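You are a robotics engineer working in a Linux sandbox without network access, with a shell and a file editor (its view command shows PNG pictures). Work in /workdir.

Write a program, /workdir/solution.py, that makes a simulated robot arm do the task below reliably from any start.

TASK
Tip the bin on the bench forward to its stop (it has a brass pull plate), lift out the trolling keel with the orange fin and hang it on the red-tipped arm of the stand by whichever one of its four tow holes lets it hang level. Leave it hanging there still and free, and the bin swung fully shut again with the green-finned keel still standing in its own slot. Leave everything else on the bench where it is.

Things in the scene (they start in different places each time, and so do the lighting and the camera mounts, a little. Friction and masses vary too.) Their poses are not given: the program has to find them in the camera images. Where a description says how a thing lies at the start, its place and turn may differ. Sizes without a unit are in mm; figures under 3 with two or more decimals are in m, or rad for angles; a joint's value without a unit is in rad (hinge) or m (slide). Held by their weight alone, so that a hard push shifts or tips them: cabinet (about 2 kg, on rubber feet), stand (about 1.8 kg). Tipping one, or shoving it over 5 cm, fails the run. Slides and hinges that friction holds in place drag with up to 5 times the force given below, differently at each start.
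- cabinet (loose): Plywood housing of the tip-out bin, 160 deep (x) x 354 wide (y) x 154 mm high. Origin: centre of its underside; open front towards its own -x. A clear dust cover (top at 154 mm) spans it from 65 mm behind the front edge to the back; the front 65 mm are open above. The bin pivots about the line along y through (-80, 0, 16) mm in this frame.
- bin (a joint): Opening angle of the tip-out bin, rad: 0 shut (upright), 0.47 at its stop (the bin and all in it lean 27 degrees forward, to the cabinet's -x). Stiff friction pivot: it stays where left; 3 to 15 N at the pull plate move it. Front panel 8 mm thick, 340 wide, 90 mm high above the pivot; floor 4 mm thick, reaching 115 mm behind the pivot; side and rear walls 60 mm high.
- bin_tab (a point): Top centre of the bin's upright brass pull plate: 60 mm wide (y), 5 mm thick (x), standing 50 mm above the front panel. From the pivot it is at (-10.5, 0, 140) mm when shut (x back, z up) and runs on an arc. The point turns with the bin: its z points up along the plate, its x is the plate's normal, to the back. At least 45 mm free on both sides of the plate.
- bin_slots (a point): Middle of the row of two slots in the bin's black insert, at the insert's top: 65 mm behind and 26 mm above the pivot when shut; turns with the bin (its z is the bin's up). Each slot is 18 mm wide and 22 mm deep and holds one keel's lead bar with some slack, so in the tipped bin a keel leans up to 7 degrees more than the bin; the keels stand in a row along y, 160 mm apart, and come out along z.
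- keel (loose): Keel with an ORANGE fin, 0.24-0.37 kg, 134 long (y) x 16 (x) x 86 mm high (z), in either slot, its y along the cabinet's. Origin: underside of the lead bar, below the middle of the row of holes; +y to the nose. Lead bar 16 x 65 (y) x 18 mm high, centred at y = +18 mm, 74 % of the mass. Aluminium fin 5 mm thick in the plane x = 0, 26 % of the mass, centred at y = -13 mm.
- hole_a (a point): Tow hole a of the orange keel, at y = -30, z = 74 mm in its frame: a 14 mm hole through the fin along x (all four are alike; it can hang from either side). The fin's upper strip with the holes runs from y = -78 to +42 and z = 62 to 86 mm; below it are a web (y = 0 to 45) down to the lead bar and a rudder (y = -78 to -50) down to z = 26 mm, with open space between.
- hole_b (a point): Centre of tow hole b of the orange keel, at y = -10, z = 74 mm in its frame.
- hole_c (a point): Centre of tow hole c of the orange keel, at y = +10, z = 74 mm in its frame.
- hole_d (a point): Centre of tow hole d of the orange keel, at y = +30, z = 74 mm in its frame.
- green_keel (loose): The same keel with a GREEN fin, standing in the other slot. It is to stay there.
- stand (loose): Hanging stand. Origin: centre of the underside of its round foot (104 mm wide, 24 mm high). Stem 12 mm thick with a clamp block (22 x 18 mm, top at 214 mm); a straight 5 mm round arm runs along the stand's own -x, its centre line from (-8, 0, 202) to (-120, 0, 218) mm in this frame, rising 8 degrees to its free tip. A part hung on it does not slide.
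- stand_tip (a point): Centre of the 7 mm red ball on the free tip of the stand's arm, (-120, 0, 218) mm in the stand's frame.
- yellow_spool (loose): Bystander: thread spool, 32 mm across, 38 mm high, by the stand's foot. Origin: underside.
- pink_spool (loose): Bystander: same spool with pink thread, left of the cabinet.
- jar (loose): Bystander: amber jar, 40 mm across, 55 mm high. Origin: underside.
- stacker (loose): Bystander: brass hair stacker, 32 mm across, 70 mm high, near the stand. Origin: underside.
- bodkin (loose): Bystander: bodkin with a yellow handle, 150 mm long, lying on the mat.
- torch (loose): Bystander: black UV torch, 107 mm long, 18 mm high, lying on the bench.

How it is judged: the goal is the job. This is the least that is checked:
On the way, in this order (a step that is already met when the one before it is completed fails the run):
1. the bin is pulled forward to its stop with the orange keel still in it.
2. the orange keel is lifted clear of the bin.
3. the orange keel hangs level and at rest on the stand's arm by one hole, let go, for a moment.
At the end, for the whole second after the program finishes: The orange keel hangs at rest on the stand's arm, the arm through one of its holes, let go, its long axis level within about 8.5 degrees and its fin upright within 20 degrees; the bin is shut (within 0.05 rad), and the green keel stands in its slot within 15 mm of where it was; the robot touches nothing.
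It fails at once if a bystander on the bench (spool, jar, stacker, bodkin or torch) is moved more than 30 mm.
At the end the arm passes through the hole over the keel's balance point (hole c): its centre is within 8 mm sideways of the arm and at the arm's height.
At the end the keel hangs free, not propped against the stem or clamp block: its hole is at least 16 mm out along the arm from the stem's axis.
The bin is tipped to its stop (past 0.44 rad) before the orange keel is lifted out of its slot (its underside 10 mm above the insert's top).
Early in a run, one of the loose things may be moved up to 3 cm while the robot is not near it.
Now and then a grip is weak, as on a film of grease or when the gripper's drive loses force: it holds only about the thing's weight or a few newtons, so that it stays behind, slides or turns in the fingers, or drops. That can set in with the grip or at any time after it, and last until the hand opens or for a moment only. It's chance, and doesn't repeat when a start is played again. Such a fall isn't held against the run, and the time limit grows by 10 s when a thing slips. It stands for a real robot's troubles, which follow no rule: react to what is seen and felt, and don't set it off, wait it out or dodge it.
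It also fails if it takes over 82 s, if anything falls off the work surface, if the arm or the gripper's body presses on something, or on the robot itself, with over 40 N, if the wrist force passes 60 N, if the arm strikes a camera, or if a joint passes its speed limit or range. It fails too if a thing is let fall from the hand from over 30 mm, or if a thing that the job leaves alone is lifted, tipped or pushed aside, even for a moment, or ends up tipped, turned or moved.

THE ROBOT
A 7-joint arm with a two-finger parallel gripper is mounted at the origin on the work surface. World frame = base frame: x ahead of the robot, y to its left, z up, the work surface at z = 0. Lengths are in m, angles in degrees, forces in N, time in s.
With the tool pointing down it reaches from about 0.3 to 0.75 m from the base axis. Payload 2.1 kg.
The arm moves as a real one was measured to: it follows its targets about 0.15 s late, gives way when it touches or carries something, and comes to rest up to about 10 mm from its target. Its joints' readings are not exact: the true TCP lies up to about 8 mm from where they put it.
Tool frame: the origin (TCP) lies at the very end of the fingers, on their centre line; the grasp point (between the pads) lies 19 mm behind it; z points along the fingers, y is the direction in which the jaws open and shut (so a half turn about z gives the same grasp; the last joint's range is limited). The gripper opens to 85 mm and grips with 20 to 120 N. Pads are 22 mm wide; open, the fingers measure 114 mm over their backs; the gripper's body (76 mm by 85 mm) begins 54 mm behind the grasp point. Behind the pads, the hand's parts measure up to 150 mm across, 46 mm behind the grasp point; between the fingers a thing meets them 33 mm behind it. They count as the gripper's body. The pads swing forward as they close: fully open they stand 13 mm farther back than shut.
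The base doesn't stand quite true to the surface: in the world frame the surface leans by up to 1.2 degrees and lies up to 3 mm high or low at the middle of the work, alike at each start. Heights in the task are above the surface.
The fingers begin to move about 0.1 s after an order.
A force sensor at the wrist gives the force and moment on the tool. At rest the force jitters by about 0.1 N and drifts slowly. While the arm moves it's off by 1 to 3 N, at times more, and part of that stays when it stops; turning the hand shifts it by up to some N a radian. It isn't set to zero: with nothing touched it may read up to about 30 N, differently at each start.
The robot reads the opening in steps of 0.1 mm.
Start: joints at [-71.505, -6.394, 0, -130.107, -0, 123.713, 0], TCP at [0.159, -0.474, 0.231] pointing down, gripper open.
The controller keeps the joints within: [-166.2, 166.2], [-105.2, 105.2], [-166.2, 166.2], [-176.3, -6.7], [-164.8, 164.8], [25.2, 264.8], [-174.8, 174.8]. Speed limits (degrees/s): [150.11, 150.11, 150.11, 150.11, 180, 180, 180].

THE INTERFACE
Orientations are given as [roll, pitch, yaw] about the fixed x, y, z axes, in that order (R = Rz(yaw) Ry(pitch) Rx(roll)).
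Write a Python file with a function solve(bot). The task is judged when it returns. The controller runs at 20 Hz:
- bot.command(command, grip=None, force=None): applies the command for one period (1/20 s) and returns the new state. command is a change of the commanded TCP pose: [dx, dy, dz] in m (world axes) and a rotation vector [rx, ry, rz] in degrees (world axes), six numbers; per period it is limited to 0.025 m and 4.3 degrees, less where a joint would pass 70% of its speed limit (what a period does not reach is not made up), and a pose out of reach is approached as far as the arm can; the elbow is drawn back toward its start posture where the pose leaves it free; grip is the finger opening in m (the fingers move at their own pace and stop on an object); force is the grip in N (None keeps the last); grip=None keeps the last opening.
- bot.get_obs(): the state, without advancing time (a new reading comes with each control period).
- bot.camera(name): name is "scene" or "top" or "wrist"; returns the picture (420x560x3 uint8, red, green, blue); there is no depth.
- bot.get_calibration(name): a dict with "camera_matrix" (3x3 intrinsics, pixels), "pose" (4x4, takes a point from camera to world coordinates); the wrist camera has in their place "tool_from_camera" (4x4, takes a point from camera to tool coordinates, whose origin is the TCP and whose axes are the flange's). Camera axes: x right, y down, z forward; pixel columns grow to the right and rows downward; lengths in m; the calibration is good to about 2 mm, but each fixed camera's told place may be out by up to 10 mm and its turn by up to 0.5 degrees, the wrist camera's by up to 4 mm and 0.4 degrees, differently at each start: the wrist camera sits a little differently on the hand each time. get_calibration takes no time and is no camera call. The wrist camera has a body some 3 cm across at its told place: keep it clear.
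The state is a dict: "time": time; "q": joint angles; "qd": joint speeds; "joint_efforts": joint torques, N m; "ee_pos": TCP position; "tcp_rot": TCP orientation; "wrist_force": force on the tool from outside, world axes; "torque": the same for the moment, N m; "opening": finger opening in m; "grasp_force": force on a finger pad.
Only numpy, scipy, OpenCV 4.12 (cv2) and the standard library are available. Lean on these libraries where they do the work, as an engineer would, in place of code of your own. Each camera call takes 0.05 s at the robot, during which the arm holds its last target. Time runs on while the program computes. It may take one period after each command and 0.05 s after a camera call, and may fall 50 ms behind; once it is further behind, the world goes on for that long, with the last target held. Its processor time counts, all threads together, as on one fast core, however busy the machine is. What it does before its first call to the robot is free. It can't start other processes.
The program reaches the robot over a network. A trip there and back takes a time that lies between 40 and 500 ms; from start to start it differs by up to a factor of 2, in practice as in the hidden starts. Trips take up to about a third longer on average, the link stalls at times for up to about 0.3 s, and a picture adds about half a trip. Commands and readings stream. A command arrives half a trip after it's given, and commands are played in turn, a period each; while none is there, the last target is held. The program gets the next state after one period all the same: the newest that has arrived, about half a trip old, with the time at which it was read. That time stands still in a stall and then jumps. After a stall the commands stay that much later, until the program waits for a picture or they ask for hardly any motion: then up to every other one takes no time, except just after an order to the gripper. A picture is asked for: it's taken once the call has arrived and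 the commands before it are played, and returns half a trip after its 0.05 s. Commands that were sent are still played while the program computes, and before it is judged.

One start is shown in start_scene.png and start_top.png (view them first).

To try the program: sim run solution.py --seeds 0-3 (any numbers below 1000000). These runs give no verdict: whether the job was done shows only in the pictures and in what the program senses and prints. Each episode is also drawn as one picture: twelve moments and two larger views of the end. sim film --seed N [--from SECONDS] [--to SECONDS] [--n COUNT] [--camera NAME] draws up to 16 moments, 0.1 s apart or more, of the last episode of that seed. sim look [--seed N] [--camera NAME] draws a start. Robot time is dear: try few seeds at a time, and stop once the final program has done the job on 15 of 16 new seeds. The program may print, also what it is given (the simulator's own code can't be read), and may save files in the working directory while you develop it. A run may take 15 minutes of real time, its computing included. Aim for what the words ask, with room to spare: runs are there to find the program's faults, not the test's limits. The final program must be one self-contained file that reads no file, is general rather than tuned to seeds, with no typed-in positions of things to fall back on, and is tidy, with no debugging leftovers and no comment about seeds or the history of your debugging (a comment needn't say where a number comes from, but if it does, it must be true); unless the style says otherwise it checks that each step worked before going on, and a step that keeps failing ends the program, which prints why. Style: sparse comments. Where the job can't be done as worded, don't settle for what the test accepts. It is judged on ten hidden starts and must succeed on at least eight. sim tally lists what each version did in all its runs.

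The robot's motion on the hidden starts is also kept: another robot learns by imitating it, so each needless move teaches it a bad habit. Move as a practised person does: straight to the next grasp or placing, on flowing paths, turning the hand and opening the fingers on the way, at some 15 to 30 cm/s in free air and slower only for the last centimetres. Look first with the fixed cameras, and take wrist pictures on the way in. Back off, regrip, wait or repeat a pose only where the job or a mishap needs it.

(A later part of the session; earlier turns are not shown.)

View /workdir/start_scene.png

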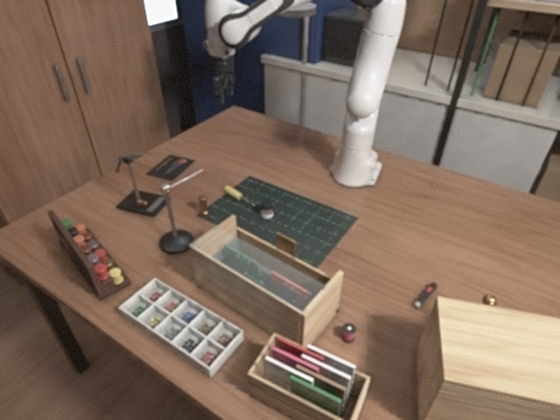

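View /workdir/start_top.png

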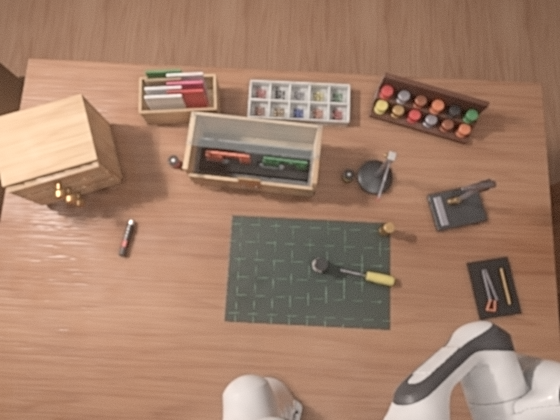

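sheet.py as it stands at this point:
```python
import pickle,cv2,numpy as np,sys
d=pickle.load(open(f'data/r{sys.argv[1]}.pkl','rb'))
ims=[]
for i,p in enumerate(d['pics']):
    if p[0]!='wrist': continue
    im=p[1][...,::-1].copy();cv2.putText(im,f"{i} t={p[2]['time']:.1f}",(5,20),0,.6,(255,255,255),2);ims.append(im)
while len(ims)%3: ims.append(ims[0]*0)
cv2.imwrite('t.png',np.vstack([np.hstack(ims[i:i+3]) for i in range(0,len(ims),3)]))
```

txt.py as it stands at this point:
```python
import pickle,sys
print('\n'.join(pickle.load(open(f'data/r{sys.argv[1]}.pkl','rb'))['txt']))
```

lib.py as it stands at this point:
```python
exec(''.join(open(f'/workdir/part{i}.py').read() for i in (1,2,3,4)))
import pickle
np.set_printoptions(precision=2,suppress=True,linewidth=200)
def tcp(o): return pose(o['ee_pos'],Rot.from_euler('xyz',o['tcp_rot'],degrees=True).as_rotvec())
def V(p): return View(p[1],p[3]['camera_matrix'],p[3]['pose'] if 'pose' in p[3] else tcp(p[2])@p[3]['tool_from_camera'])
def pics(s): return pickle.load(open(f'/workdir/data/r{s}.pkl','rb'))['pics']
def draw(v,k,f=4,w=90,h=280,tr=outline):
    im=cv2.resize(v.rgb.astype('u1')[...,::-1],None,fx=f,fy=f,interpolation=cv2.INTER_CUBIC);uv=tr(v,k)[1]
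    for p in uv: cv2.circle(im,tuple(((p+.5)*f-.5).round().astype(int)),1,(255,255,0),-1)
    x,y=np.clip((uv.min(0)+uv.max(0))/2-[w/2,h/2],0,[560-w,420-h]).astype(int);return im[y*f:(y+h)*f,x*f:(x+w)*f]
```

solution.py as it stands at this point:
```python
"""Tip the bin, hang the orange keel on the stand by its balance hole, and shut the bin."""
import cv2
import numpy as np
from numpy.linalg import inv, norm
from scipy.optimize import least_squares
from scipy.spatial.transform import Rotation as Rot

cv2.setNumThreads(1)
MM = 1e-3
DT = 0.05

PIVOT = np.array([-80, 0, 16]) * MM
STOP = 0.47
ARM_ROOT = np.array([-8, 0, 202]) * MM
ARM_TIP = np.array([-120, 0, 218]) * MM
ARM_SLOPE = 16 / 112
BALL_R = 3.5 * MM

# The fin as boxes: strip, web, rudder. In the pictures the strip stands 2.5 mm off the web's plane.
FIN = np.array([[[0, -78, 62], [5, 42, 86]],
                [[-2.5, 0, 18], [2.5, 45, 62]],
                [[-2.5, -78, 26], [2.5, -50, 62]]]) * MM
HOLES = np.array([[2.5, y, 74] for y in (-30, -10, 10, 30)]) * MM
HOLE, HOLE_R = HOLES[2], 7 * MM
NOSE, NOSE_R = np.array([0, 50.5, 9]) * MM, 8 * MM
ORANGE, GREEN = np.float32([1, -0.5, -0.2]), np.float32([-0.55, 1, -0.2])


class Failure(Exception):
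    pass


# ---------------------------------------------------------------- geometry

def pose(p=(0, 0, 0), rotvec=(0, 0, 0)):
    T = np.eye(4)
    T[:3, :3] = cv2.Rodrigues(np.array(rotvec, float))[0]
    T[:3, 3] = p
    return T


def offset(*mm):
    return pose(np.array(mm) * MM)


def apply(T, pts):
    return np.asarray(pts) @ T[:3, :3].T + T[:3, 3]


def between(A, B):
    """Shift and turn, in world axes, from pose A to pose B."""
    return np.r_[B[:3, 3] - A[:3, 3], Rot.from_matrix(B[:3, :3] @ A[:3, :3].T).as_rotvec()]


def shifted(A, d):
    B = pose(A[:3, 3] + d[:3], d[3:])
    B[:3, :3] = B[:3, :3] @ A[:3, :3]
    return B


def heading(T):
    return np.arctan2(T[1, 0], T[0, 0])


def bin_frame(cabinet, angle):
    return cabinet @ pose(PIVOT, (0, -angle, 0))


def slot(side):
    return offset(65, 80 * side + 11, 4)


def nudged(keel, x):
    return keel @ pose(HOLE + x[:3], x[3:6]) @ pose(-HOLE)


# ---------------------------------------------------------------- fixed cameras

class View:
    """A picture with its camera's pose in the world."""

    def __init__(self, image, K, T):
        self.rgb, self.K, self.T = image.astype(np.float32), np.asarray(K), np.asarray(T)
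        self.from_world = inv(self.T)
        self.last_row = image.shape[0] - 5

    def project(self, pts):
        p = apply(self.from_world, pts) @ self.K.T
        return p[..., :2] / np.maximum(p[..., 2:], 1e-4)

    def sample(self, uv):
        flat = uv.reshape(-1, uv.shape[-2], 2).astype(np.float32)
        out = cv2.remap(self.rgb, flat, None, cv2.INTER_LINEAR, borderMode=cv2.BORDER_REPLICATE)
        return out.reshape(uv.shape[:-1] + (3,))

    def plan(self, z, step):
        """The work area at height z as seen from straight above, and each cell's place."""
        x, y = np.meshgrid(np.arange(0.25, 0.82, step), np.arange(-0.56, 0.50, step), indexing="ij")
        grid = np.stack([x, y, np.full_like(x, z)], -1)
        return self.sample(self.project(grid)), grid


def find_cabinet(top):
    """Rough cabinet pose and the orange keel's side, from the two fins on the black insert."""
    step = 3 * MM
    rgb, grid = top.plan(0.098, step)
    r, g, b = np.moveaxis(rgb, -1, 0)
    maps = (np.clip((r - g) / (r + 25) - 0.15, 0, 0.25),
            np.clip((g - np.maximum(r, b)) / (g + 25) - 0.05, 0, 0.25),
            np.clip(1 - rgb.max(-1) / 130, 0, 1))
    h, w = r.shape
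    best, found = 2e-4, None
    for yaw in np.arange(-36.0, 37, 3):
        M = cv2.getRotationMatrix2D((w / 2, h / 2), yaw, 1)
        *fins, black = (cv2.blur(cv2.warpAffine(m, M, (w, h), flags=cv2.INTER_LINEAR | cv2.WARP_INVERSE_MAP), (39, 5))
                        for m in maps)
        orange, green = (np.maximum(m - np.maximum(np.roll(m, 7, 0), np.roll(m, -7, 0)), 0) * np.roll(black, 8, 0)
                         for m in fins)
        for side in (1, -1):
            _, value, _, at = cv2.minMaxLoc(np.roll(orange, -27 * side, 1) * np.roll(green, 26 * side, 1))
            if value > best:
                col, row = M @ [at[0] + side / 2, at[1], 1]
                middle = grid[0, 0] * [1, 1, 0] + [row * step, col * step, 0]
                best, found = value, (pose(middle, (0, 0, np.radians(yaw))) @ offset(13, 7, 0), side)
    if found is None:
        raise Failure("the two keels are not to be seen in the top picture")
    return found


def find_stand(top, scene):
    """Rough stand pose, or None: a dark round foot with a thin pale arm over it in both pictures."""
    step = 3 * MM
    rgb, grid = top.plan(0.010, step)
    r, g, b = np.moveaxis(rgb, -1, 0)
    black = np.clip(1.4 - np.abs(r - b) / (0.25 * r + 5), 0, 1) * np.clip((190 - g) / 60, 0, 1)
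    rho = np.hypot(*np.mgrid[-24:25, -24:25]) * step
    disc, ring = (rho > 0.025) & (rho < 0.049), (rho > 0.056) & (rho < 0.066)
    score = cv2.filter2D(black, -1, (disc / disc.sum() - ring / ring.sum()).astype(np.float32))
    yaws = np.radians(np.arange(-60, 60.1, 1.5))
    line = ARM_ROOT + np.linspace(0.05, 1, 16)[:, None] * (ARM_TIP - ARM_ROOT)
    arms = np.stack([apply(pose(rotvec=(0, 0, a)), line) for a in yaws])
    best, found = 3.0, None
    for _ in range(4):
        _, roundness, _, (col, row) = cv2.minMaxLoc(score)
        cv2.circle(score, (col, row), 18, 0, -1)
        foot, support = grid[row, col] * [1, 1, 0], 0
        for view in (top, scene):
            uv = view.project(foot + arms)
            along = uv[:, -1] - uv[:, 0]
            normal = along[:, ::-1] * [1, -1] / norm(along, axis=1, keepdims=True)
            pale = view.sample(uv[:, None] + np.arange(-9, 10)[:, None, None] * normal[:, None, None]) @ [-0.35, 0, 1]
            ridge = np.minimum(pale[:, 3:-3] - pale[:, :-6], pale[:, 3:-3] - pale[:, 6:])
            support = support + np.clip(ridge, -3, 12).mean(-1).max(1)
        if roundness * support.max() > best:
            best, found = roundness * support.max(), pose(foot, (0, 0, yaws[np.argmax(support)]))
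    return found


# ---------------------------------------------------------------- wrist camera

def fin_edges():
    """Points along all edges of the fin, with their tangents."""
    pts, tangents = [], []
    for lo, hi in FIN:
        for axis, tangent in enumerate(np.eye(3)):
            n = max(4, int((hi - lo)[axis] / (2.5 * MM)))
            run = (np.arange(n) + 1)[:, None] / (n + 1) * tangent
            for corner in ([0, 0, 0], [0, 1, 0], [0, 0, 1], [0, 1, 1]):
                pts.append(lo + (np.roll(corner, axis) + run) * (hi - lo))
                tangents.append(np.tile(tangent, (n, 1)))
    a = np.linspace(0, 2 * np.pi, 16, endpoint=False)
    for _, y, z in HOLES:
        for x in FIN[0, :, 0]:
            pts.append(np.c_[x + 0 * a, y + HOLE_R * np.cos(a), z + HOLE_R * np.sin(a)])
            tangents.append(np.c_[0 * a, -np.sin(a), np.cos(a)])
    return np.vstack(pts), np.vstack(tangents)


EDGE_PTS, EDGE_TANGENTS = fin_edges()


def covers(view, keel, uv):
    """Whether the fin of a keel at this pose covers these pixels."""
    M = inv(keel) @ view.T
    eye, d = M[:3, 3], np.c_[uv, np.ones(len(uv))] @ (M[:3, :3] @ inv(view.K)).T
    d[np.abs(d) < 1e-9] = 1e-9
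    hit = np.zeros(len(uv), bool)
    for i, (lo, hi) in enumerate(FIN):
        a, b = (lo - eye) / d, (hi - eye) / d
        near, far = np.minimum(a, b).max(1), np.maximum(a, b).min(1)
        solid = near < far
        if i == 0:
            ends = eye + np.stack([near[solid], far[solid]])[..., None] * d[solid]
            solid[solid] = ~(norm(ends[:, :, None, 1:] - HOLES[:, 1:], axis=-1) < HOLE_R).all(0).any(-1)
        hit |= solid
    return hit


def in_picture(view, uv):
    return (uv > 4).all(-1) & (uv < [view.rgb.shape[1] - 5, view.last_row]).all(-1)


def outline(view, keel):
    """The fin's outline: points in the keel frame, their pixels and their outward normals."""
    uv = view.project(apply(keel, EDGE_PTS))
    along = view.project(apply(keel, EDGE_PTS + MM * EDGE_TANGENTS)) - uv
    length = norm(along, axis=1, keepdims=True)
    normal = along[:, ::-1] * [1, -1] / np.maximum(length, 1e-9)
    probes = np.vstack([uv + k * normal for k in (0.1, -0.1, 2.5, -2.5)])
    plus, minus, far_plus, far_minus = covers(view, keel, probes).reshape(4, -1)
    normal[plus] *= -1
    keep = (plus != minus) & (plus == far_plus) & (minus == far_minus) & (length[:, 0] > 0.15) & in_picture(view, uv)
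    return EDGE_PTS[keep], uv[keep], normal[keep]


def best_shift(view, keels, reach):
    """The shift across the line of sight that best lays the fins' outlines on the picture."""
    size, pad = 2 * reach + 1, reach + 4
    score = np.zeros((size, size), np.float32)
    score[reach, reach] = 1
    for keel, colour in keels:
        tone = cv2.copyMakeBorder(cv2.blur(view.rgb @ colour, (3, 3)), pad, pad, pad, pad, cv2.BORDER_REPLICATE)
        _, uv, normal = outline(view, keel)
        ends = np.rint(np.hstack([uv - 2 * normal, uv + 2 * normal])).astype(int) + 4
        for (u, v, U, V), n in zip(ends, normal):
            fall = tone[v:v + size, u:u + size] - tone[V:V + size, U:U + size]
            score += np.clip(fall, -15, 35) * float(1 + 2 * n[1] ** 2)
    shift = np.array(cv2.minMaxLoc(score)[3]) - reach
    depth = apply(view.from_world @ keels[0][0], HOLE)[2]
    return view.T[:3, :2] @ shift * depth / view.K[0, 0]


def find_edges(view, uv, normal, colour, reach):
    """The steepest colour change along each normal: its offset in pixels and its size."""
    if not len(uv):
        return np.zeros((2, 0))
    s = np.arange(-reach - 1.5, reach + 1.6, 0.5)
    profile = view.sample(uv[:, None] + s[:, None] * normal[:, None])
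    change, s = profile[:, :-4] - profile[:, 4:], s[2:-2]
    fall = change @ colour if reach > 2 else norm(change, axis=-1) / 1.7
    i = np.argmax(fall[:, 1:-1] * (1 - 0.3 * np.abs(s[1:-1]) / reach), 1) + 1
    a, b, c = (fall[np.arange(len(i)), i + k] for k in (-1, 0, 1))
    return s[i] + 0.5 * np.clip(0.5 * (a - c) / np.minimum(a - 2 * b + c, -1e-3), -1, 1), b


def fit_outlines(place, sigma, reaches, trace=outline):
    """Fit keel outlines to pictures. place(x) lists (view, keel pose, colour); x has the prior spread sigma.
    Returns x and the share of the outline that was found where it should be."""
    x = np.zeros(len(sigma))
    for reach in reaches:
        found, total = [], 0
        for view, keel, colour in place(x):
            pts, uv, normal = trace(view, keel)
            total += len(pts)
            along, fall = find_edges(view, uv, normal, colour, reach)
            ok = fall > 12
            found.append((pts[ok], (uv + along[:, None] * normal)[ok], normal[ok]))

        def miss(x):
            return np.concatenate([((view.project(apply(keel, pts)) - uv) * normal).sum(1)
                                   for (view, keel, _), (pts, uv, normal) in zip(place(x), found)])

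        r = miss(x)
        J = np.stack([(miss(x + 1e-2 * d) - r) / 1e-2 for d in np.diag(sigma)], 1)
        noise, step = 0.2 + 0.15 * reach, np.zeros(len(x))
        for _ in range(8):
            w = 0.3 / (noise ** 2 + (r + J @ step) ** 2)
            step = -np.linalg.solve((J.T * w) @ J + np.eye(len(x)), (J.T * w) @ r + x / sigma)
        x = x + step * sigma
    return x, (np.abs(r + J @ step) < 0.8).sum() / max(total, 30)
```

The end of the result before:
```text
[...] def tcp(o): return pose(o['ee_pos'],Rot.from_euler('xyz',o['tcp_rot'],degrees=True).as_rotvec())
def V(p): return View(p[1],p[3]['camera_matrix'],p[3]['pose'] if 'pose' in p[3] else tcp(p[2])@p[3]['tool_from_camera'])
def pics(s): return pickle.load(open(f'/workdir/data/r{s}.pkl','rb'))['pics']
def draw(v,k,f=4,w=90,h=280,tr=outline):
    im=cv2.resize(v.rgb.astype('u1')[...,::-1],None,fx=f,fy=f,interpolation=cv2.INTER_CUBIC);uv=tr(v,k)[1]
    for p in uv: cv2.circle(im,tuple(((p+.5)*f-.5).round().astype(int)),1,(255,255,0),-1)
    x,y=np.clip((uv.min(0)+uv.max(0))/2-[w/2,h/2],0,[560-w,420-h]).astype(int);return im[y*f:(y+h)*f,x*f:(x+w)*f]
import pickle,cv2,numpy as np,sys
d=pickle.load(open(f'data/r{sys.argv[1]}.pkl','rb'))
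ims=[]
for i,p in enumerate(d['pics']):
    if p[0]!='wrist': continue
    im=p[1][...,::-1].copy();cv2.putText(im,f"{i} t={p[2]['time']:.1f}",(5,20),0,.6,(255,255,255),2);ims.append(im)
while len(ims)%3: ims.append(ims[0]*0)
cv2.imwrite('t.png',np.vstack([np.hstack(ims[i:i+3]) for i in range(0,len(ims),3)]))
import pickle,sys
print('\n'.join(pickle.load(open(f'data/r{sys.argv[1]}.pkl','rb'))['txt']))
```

```bash
cd /workdir && cat t12.py; python3 sheet.py 1; python3 txt.py 1 | tail -120; sim tally
```

View /workdir/t.png

```text
from lib import *
W=[p for p in pics(1) if p[0]=='wrist'];print([round(p[2]['time'],1) for p in W])
ims=[]
g0=inv(GRIP@pose(rotvec=(.26,0,0))@offset(0,0,-13)@HAND)
for j in(3,):
    p=W[j];v=View(p[1],p[3]['camera_matrix'],p[3]['tool_from_camera'],300)
    for z in(-6,0,6):
        g=pose((0,0,z*MM-apply(g0,HOLE)[2]))@g0
        k,sh=refine_keel(v,[g@GRIP@pose(rotvec=(-t,0,0))@inv(GRIP) for t in(-.04,0,.04)],18,[.003,.003,.0003,.03,.012,.012],held_outline)
        print(z,six(k@pose(HOLE))[:3],(between(g0,k)[3:]*57).round(1),sh);ims.append(draw(v,k,6,60,200,outline))
v=V(W[1]);C=pose([.6008,.1072,.0062],np.radians([-.4,-.2,12.6]));K=bin_frame(C,STOP)@slot(-1)
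k,sh=refine_keel(v,[K@pose(rotvec=(0,l,0)) for l in(-.12,-.07,-.02,.04)],45,[.005,.005,.004,.012,.04,.02]);ims.append(draw(v,k,4,90,300))
ims.append(cv2.resize(W[-2][1][60:360,220:340,::-1],None,fx=4,fy=4))
cv2.imwrite('t.png',np.hstack(ims))
    -0.095 -0.089 -0.1 6 [-0.1 -0.  -0.2] [0.1 0.4 3.3]
    -0.053 -0.087 0.0 -2 [0.1 0.1 0.3] [-0.1  0.2  3.8]
    -0.002 -0.078 0.2 29 [0.2 0.2 0.2] [0.4 0.1 2.6]
    0.049 -0.03 0.4 57 [0.4 0.5 0.3] [0.6 0.2 1.9]
    0.1 0.011 6.7 -2 [ 6.7 -1.  -3.7] [0.4 0.1 2.4]
    0.151 0.012 7.8 -2 [7.8 0.  1.8] [ 0.3 -0.1  3. ]
    0.202 0.016 10.3 -3 [10.3  0.5  4.5] [ 0.2 -0.6  3.6]
    0.253 0.023 10.6 14 [10.4  0.9  8. ] [ 0.2 -0.9  4.1]
    0.304 0.049 10.0 29 [ 9.5  1.1 10. ] [ 0.2 -1.   4.4]
    0.36 0.085 10.5 36 [ 9.6  1.4 11.3] [ 0.2 -1.   4.7]
      slide 0.0
    0.433 0.164 10.1 39 [ 8.1  1.7 13.3] [ 0.2 -1.1  4.9]
    0.508 0.195 10.3 21 [ 7.8  1.8 13.6] [ 0.2 -1.1  4.9]
    0.583 0.237 10.0 58 [ 7.2  0.5 13. ] [ 0.3 -0.6  5.4]
    0.644 0.3 11.3 48 [ 7.7  1.8 13.5] [ 0.6 -0.6  6.8]
    0.684 0.366 10.7 56 [ 6.2  1.3 13.6] [ 0.7 -1.   7. ]
    0.711 0.435 10.5 51 [ 5.8  2.1 12.6] [ 0.7 -1.4  6.8]
    0.72 0.455 10.1 45 [ 5.5  1.3 11.7] [ 0.7 -1.5  6.7]
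      slide 0.0
    0.729 0.499 11.6 2 [ 7.6  0.9 10.4] [ 0.7 -1.7  6.5]
      slide -0.0005
    [-23.7  -0.5   1. ] [0. 0. 0.]
    [-23.8  -0.9   1.2] [0. 0. 0.]
    [-23.4  -0.5   1.4] [ 0.1 -0.2  0.1]
    [-21.    0.6   2.1] [-0.  -0.1  0.3]
    [-16.6   1.4   2.2] [ 0.1 -0.3  0.2]
    [-12.6   1.6   1. ] [-0.  -0.4  0.3]
    [-10.7   1.1  -0.1] [ 0.1 -0.4  0. ]
    [-8.5  0.2  0.2] [-0.2 -0.3  0.5]
    [-4.4  0.2  0.7] [-3.3 -1.   2.5]
    [-22.5   0.4   2.9] [0. 0. 0.]
    [-22.6  -0.4   3.1] [-0.1 -0.4 -0.2]
    [-22.2  -0.5   3.8] [-0.1 -0.1 -0.3]
    [-19.3  -0.5   4.5] [-0.  -0.3  0.2]
    [-14.1  -0.3   3.8] [ 0.4 -0.3  0.2]
    [-9.2 -0.4  2.5] [0.3 0.1 0.1]
    [-5.2 -0.5  2.4] [-2.3 -1.3  1.1]
    [-22.1  -1.2  -0.5] [0. 0. 0.]
    [-21.8  -1.3  -0.2] [-0.   0.2 -0.3]
    [-22.9  -5.8   0.6] [ 0.1 -0.7 -0.6]
    [-21.9  -6.    4.9] [ 0.5  0.2 -0.1]
    [-19.8  -4.1   6.1] [ 0.1  0.4 -0. ]
    [-17.5  -3.2   5.4] [-0.2  0.2 -0.3]
    [-12.9  -2.8   5. ] [-0.  -0.   0.2]
    [-7.5 -2.6  4.6] [-0.2  0.   0.3]
    [-21.   -4.7   4.3] [0. 0. 0.]
    [-21.1  -4.5   4.7] [ 0.1 -0.   0. ]
    [-21.   -4.4   5.8] [ 0.   0.  -0.2]
    [-18.9  -4.2   8.6] [-0.4  0.1  0.5]
    [-14.4  -3.1  10. ] [-0.2 -0.4  0.8]
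    [-9.3 -2.4  8.9] [ 0.4 -0.2 -0.1]
    [-6.  -2.4  7.6] [ 0.1  0.1 -0.3]
    [-22.5   0.4  -5.7] [0. 0. 0.]
    [-22.1   0.1  -5.1] [-0.3 -0.2  0. ]
    [-22.6   0.5  -4.7] [-0.3  0.1  0.2]
    [-20.3  -0.1  -4.6] [-0.5 -0.3  0.1]
    [-15.6  -0.9  -6.2] [-0.1 -0.3  0.3]
    [-11.5  -0.9  -7.6] [-0.1 -0.2  0. ]
    [-7.2 -0.6 -7.2] [-0.3 -0.2 -0.1]
    [-3.   0.5 -7.3] [-0.9  0.9  0. ]
    [ 5.7  0.2 -6.7] [-0.3 -0.1  0.2]
    [13.8  0.1 -6.7] [-0.1 -0.1 -0. ]
    [21.5  0.  -7.1] [-0.2  0.3  0.1]
    [28.  -0.1 -8.2] [-0.2  0.1 -0.1]
    [ 31.  -0. -11.] [-0.5  1.1  1.6]
    -0.095 -0.087 -0.1 10 [0. 0. 0.] [0.4 0.4 4.6]
    -0.05 -0.081 -0.1 3 [-0.1  0.5  0.4] [-0.5  0.4  4.6]
    0.025 -0.075 0.2 14 [-0.3  0.4 -0. ] [-0.5  0.4  4.6]
    0.1 -0.042 0.4 61 [-0.4  0.1 -0.2] [-0.4  0.1  3.1]
    0.175 0.005 3.7 17 [-2.8  0.1 -2.6] [-0.4 -0.1 -0.1]
    0.25 0.044 4.2 56 [-4.   0.8 -1.3] [-0.3  0.2 -0.3]
    0.325 0.118 3.7 78 [-3.5  0.7 -1.2] [-0.3 -0.1 -0.3]
    0.4 0.199 3.3 73 [-3.4  0.9 -0.3] [-0.3 -0.  -0.1]
    0.471 0.277 3.6 72 [-3.9  0.3  1.2] [-0.3  0.   0. ]
    0.517 0.356 3.6 74 [-4.1  0.8  4.4] [-0.3  0.1  0. ]
    0.545 0.426 3.2 53 [-3.4  0.5  4.4] [-0.3  0.1  0.2]
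    0.554 0.444 3.4 43 [-3.5  0.3  4. ] [-0.3  0.   0.7]
    0.563 0.459 3.2 32 [-3.3  0.4  2.9] [-0.1  0.   1.6]
    0.572 0.47 6.7 1 [-6.7  1.   8.2] [0.  0.1 2.6]
      slide 0.0
      slide 0.0
version 1, probe0.py: 3 runs, on seeds 0-2; peak wrist force 0 N, highest fall 0 mm, largest shift of a thing to be left alone 0 mm
version 2, probe0.py: 12 runs, on seeds 0-11; peak wrist force 0 N, highest fall 0 mm, largest shift of a thing to be left alone 0 mm
version 3, probe1.py: 2 runs, on seeds 0-1; peak wrist force 3 N, highest fall 0 mm, largest shift of a thing to be left alone 0 mm
version 4, dev.py: 1 runs, on seeds 0; peak wrist force 28 N, highest fall 0 mm, largest shift of a thing to be left alone 9 mm
version 5, dev.py: 1 runs, on seeds 2; peak wrist force 19 N, highest fall 0 mm, largest shift of a thing to be left alone 54 mm
version 6, dev.py: 1 runs, on seeds 2; peak wrist force 19 N, highest fall 0 mm, largest shift of a thing to be left alone 16 mm
version 7, dev.py: 4 runs, on seeds 0-1,3,10; peak wrist force 17 N, highest fall 0 mm, largest shift of a thing to be left alone 54 mm
version 8, dev.py: 6 runs, on seeds 0-1,4-7; peak wrist force 20 N, highest fall 0 mm, largest shift of a thing to be left alone 4 mm
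The program as it stands hasn't run.
```

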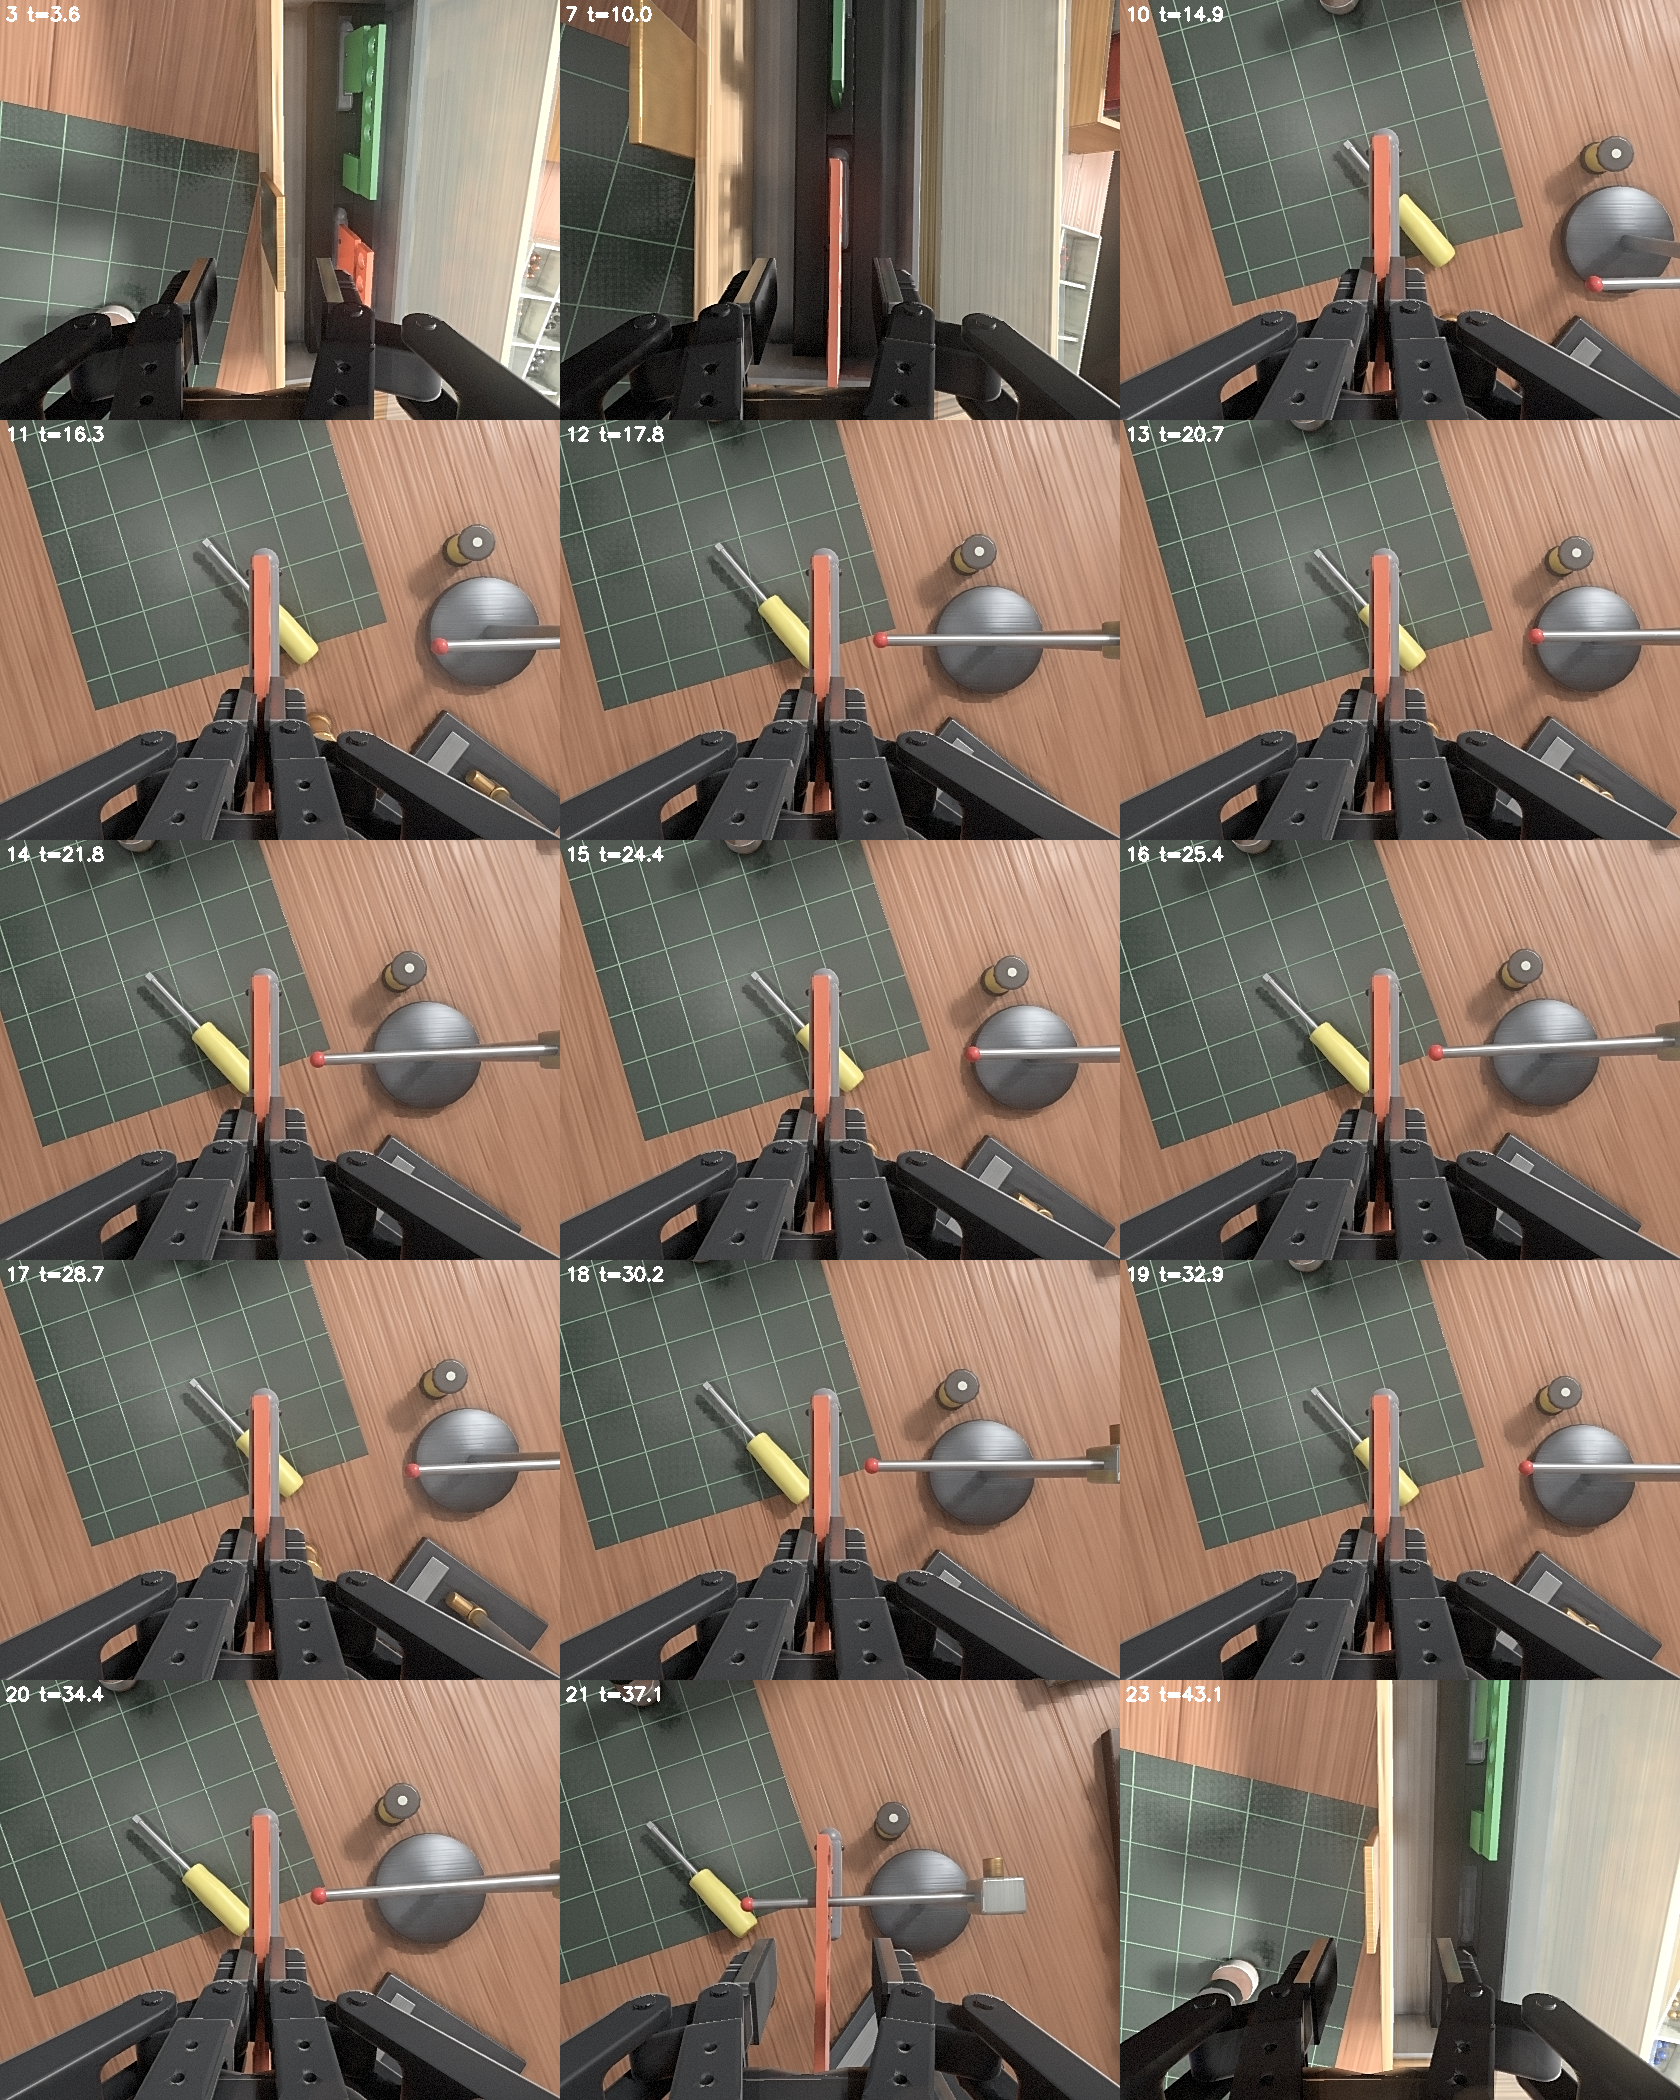

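```bash
cd /workdir && cat > replay.py <<'E'
from lib import *
import sys
class Done(Exception): pass
class Replay:
    def __init__(s,seed):
        d=pickle.load(open(f'data/r{seed}.pkl','rb'));s.log,s.pics=d['log'],d['pics'];s.i=s.j=0;s.o=s.pics[0][2]
    def get_obs(s): return s.o
    def get_calibration(s,n): return next(p[3] for p in s.pics if p[0]==n)
    def command(s,d,grip=None,force=None):
        if s.j<len(s.pics): s.i=min(s.i,s.pics[s.j][4]-1)
        s.o=s.log[min(s.i,len(s.log)-1)][2];s.i+=1;return s.o
    def camera(s,n):
        while s.pics[s.j][0]!=n: s.j+=1
        p=s.pics[s.j];s.j+=1;s.i=p[4];s.o=p[2];return p[1]
if __name__=='__main__':
    out={}
    for seed in map(int,sys.argv[1:]):
        print('==',seed);b=Replay(seed);j=Job(b);j.locate_cabinet();j.swing(1);j.pick()
        out[seed]=(j.grasp,[p for p in b.pics[b.j:] if p[0]=='wrist' and p[2]['opening']<.007])
        for p in out[seed][1][:3]:
            refine_grasp(View(p[1],p[3]['camera_matrix'],p[3]['tool_from_camera'],250),j.grasp)
    pickle.dump(out,open('data/held.pkl','wb'))
E
python3 replay.py 0 1 4 5 6 7 | grep -v -e ^cab -e ^stand -e ^at
```

```text
== 0
swung 0.047 0.533 run 11.6 12.1 slide 0.0 False 7.9
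keel [-3.5  1.5  2.2  0.  -1.1  0.3] 0.77 roll 0.05
grasp 3.1 80 [-3.6 -0.7  3. ] [-0.4  0.   1.4  0.  -0.2  0. ]
  held 0.79 [-0.3 -1.9 -0.7 -0.6 -0.7  0.1] [-23.7  -1.9 -12.5]
  held 0.76 [-0.2 -1.8  0.  -0.2 -0.9 -0.4] [-23.6  -1.8 -11.7]
== 1
swung 0.01 0.495 run 10.3 11.6 slide -0.0005 False 7.4
keel [-0.9  1.3 -1.4 -0.  -2.   0. ] 0.95 roll -0.26
grasp 3.2 79 [ 0.4  0.6 -1.2] [ 0.3  0.   0.5  0.  -0.1  0. ]
  held 0.63 [-0.5  1.7  0.4  0.   0.2 -0.1] [-22.2   1.7  -5.2]
  slipped 0.75 [ -2.3   2.3 -11.9  -2.5   0.2   0.1]
  held 0.46 [-0.3  1.8  0.4  0.4  1.6 -0. ] [-22.    1.8  -5.3]
  slipped 0.71 [ -2.3   2.3 -12.   -2.4   0.1   0.1]
  held 0.73 [-0.5  1.7  0.4  0.   0.1 -0.1] [-22.2   1.7  -5.2]
== 4
swung 0.045 0.525 run 11.6 12.9 slide -0.001 False 8.5
keel [-2.   2.2  1.2 -0.2 -1.6  0.1] 0.96 roll 0.25
grasp 3.5 79 [-0.5 -0.1 -0.4] [-0.4  0.   0.7  0.  -0.1  0. ]
  held 0.95 [ 0.  -0.3 -0.3  0.1 -0.3 -0.1] [-22.9  -0.3 -17.3]
  held 0.97 [-0.  -0.2 -0.5 -0.  -0.3  0.1] [-22.9  -0.2 -17.5]
== 5
swung 0.048 0.526 run 12.6 14.1 slide -0.001 False 7.9
keel [ 0.3  1.3 -1.7  0.  -2.3  0.1] 0.9 roll 0.31
grasp 3.6 80 [-3.8 -0.8  3.2] [ 1.4  0.  -1.   0.  -0.   0. ]
  held 0.9 [ 0.4 -1.6 -0.2  0.2 -0.3  0.1] [-20.4  -1.6 -20.4]
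  held 0.83 [ 0.4 -1.6  0.6  0.1 -0.5  0.1] [-20.3  -1.6 -19.5]
== 6
swung 0.046 0.533 run 9.6 9.0 slide 0.0 False 7.5
keel [-2.3  4.8  0.2 -0.2 -1.3  0.3] 0.85 roll 0.18
grasp 3.2 80 [-1.9  0.1  1.4] [ 0.7  0.  -1.   0.  -0.2  0. ]
  held 0.89 [-1.1 -1.8 -1.3 -0.1 -0.5 -0.4] [-23.1  -1.8 -18.5]
  held 0.93 [-0.9 -1.8 -0.9 -0.1 -0.8 -0.4] [-22.9  -1.8 -18. ]
== 7
swung 0.047 0.534 run 11.9 12.6 slide -0.0005 False 8.2
keel [-2.4  2.7  1.5 -0.2 -1.7  0.1] 0.82 roll 0.11
grasp 3.3 80 [-4.4 -0.7  3.6] [ 2.4  0.  -1.7  0.  -0.2  0. ]
  held 0.91 [-0.2  0.9 -0.3  0.  -0.3 -0.2] [-20.8   0.9 -16.8]
  held 0.94 [ 0.2  1.6  1.4 -0.  -0.8  0.6] [-20.3   1.6 -15. ]
```

```bash
cd /workdir && cat > t13.py <<'E'
from lib import *
H=pickle.load(open('data/held.pkl','rb'))
g,P=H[1];ims=[]
for p in P[:8]:
    v=View(p[1],p[3]['camera_matrix'],p[3]['tool_from_camera'],250)
    k,sh=refine_keel(v, [g], 15, [.003, .003, .0015, .02, .012, .012], held_outline)
    pts,uv,n=held_outline(v,k);a,f=find_edges(v,uv,n,ORANGE,2)
    print(round(sh,2),(between(g@pose(HOLE),k@pose(HOLE))*np.repeat([1e3,57],3)).round(1))
    if len(ims)<2: print(np.c_[pts*1e3,uv,n,a,f].round(1))
    ims.append(draw(v,k,6,45,160,held_outline))
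cv2.imwrite('t.png',np.hstack(ims))
E
python3 t13.py
```

View /workdir/t.png

View /workdir/start_scene.png

```text
0.63 [-0.5  1.7  0.4  0.   0.2 -0.1]
[[  1.   42.   86.  257.4 134.9  -0.   -1.    0.1  37.7]
 [  2.   42.   86.  260.3 134.9  -0.   -1.    0.1  29.9]
 [  3.   42.   86.  263.2 134.9  -0.   -1.    0.1  24.1]
 [  4.   42.   86.  266.1 134.9  -0.   -1.   -0.3  19.2]
 [  5.    0.4  62.  271.  247.    1.   -0.   -0.8  52.6]
 [  5.   12.6  62.  271.  217.1   1.   -0.   -1.   38. ]
 [  5.   24.9  62.  270.9 187.1   1.   -0.   -0.2  37.8]
 [  5.   37.1  62.  270.9 157.1   1.   -0.   -0.1  24.3]
 [  5.   42.   71.6 270.2 141.4   1.   -0.2  -0.5  22.1]
 [  5.   42.   83.6 269.2 136.1   1.   -0.2  -1.1  64.7]
 [ -2.5  11.8  62.  252.6 218.9  -1.    0.   -1.  108.4]
 [ -2.5  23.7  62.  252.6 190.   -1.    0.   -0.8 114.4]
 [ -2.5  35.5  62.  252.6 161.   -1.    0.   -0.8 108.3]
 [  7.   54.3   9.6 277.4 136.6   0.9  -0.5   0.2  73.1]
 [  5.9  55.8   9.8 275.3 133.7   0.7  -0.7   0.4  97.3]
 [  4.5  57.1  10.  272.7 131.3   0.6  -0.8   0.6  81.7]
 [  2.8  57.9  10.1 269.5 129.7   0.3  -0.9   0.8  75. ]
 [  0.9  58.4  10.2 266.1 128.9   0.1  -1.    2.   67.2]
 [ -0.9  58.4  10.2 262.6 128.9  -0.1  -1.    1.2  54.3]
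 [ -2.8  57.9  10.1 259.2 129.7  -0.4  -0.9   1.4  49.2]
 [ -4.5  57.1  10.  256.1 131.3  -0.6  -0.8   1.9  26.3]
 [ -5.9  55.8   9.8 253.5 133.7  -0.7  -0.7  -0.8  36.2]
 [ -7.   54.3   9.6 251.5 136.6  -0.9  -0.5  -0.5  55.8]]
0.46 [-0.3  1.8  0.4  0.4  1.6 -0. ]
[[  1.   42.   86.  257.3 135.1   0.   -1.    0.2  36.8]
 [  2.   42.   86.  260.2 135.1   0.   -1.    0.1  30.3]
 [  3.   42.   86.  263.1 135.1   0.   -1.    0.3  23. ]
 [  4.   42.   86.  265.9 135.1   0.   -1.   -0.9  22.6]
 [  5.    2.8  62.  270.9 242.2   1.    0.   -0.3  39. ]
 [  5.   15.1  62.  271.  212.3   1.    0.   -0.1  32.3]
 [  5.   27.3  62.  271.1 182.4   1.    0.   -0.2  26.2]
 [  5.   39.6  62.  271.1 152.5   1.    0.   -0.2  20.6]
 [  5.   42.   74.  270.1 141.3   1.   -0.2  -0.3  21.6]
 [ -2.5   2.4  62.  252.6 243.3  -1.   -0.   -1.5 136.6]
 [ -2.5  14.2  62.  252.7 214.3  -1.   -0.   -0.9 113.5]
 [ -2.5  26.1  62.  252.8 185.4  -1.   -0.   -0.9 121.8]
 [ -2.5  37.9  62.  252.8 156.6  -1.   -0.   -0.9 108.6]
 [  7.   54.3   9.6 278.1 140.1   0.9  -0.5   0.2  71. ]
 [  5.9  55.8   9.9 276.1 137.2   0.7  -0.7   1.8  73.4]
 [  4.5  57.   10.1 273.5 134.9   0.6  -0.8   2.5  55.6]
 [  2.8  57.9  10.2 270.4 133.3   0.3  -0.9  -2.4  47.9]
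 [  0.9  58.3  10.3 267.  132.4   0.1  -1.   -2.5  17.5]
 [ -0.9  58.3  10.3 263.5 132.4  -0.1  -1.   -1.8  21. ]
 [ -2.8  57.9  10.2 260.1 133.3  -0.4  -0.9  -1.8  26.7]
 [ -4.5  57.   10.1 257.  134.9  -0.6  -0.8   0.1  37.3]]
0.73 [-0.5  1.7  0.4  0.   0.1 -0.1]
0.56 [-0.5  1.7  0.4  0.1  0.4 -0.1]
0.46 [-0.3  1.7  0.4  0.3  1.6 -0. ]
0.45 [-0.3  1.7  0.4  0.4  1.6 -0. ]
0.54 [-0.3  1.8  0.4  0.5  2.   0. ]
0.64 [-0.3  1.8  0.3  0.2  2.1 -0.1]
```

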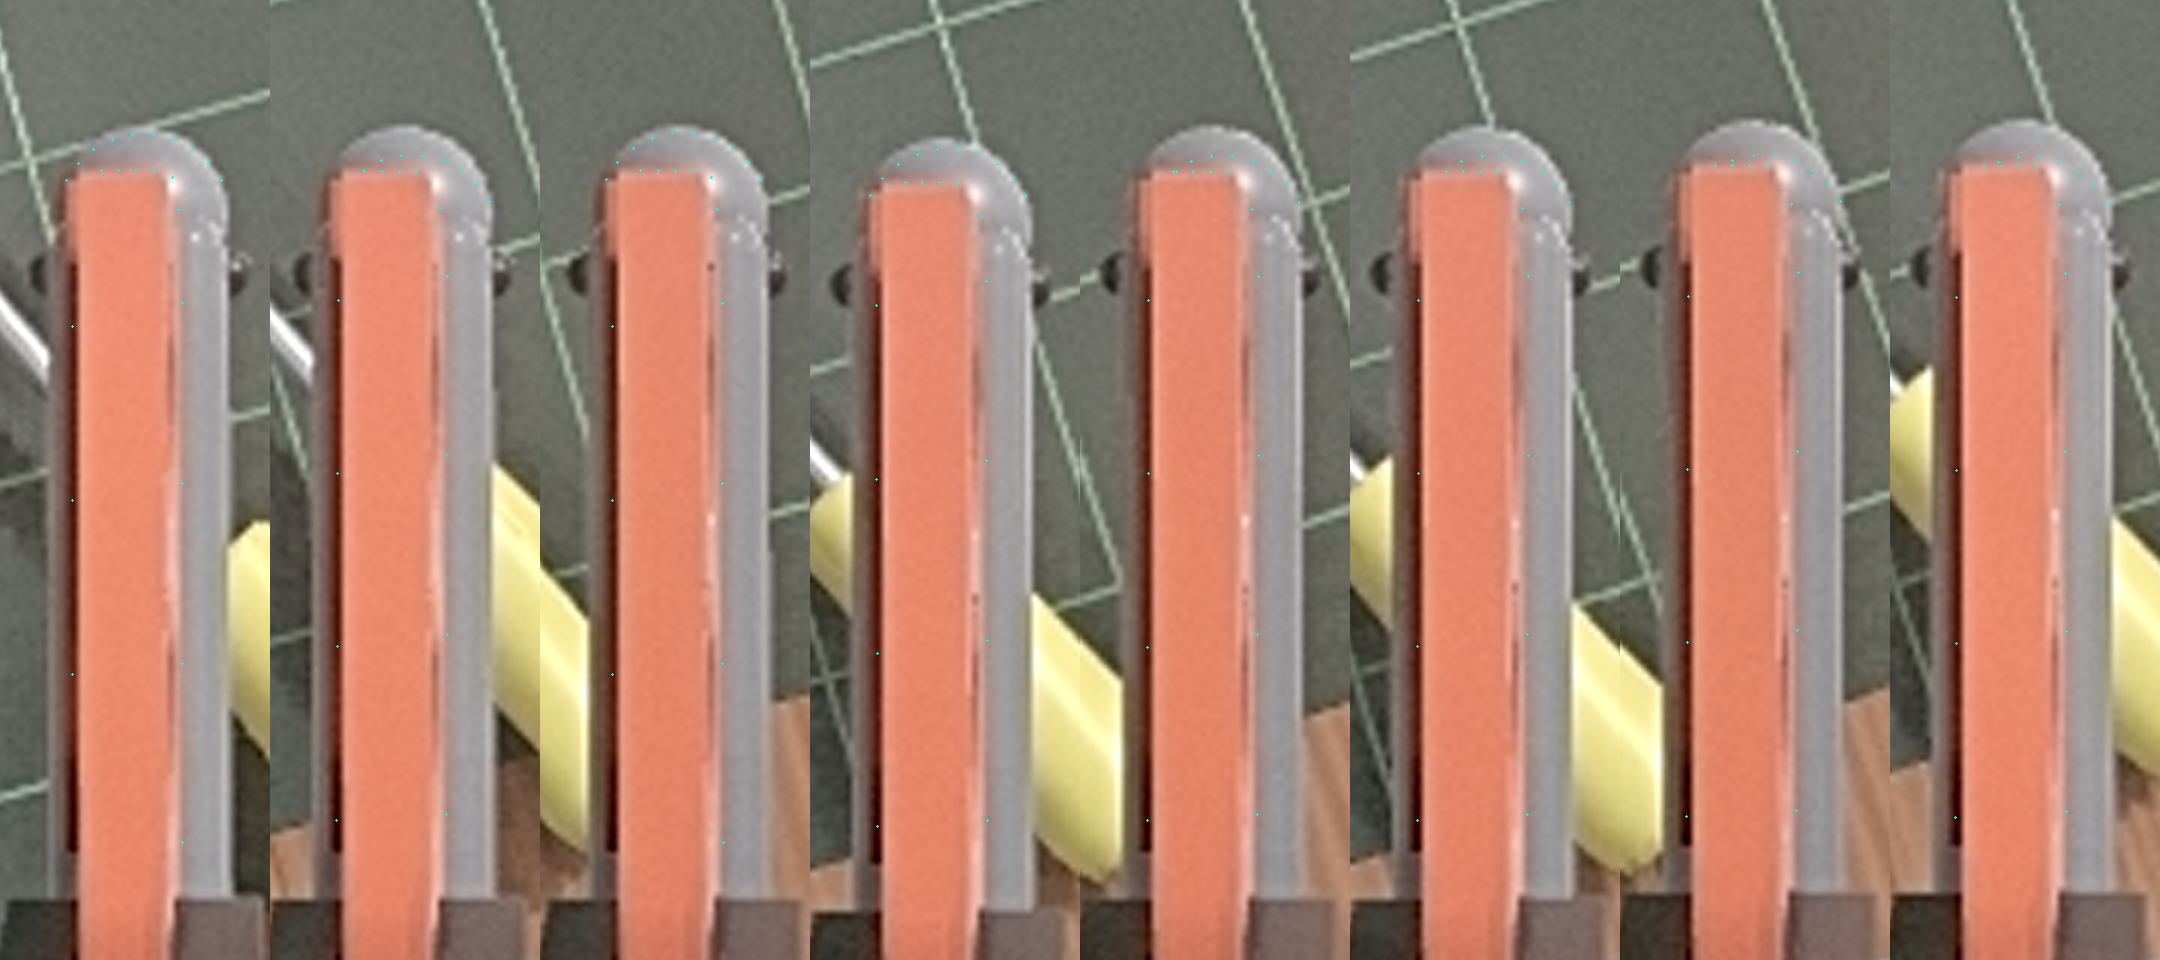

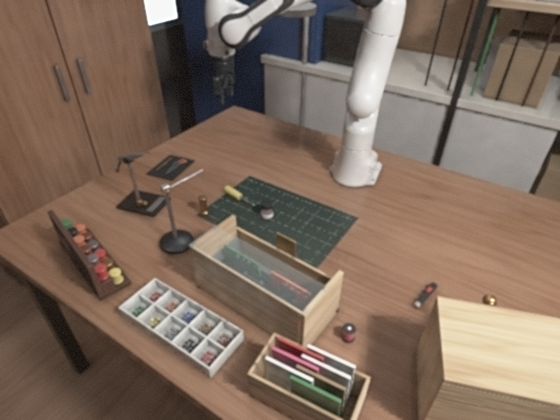

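```bash
cd /workdir && python3 - <<'E'
import re
p=open('part1.py').read()
p=p.replace('''def find_edges(view, uv, normal, colour, reach):
    """The steepest colour change along each normal: its offset in pixels and its size."""''','''def find_edges(view, uv, normal, colour, reach, grey=False):
    """The steepest colour change along each normal: its offset in pixels and its size.
    The thing has the given colour, except at the points marked grey."""''')
p=p.replace('''    if reach > 2:
        fall = tone(profile[:, :-4], colour) - tone(profile[:, 4:], colour)
    else:
        fall = norm(profile[:, :-4] - profile[:, 4:], axis=-1) / 1.7
''','''    inner, outer = profile[:, :-4], profile[:, 4:]
    contrast = norm(inner - outer, axis=-1) / 1.7
    fall = tone(inner, colour) - tone(outer, colour) if reach > 2 else contrast
    fall = np.where(np.reshape(grey, (-1, 1)), contrast * np.clip(2 - tone(inner, colour) / 18, 0, 1), fall)
''')
p=p.replace("along, fall = find_edges(view, uv, normal, colour, reach)","along, fall = find_edges(view, uv, normal, colour, reach, grey=pts[:, 2] < 17.5 * MM)")
open('part1.py','w').write(p)
E
grep -n "find_edges\|def fit_outlines" part1.py part2.py | head; python3 t13.py | grep -v '^ \[\|^\[\['
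```

```text
part1.py:252:def find_edges(view, uv, normal, colour, reach, grey=False):
part1.py:269:def fit_outlines(place, sigma, reaches, trace=outline):
part1.py:278:            along, fall = find_edges(view, uv, normal, colour, reach, grey=pts[:, 2] < 17.5 * MM)
part2.py:64:        along, _ = find_edges(view, circle[:2] + circle[2] * normal, normal, np.float32([0.5, -1, 0.5]), span)
0.94 [-0.7  2.   0.2 -0.  -0.3 -0.1]
0.89 [-0.6  2.   0.3  0.  -0.3 -0.1]
0.94 [-0.7  2.   0.3  0.1 -0.3 -0.1]
0.89 [-0.6  2.1  0.3  0.1 -0.3 -0.2]
0.94 [-0.6  2.   0.3 -0.  -0.3 -0.1]
0.89 [-0.6  1.9  0.3 -0.  -0.2 -0. ]
0.91 [-0.6  2.   0.3  0.  -0.3 -0. ]
0.91 [-0.6  2.1  0.3  0.1 -0.2 -0.2]
```

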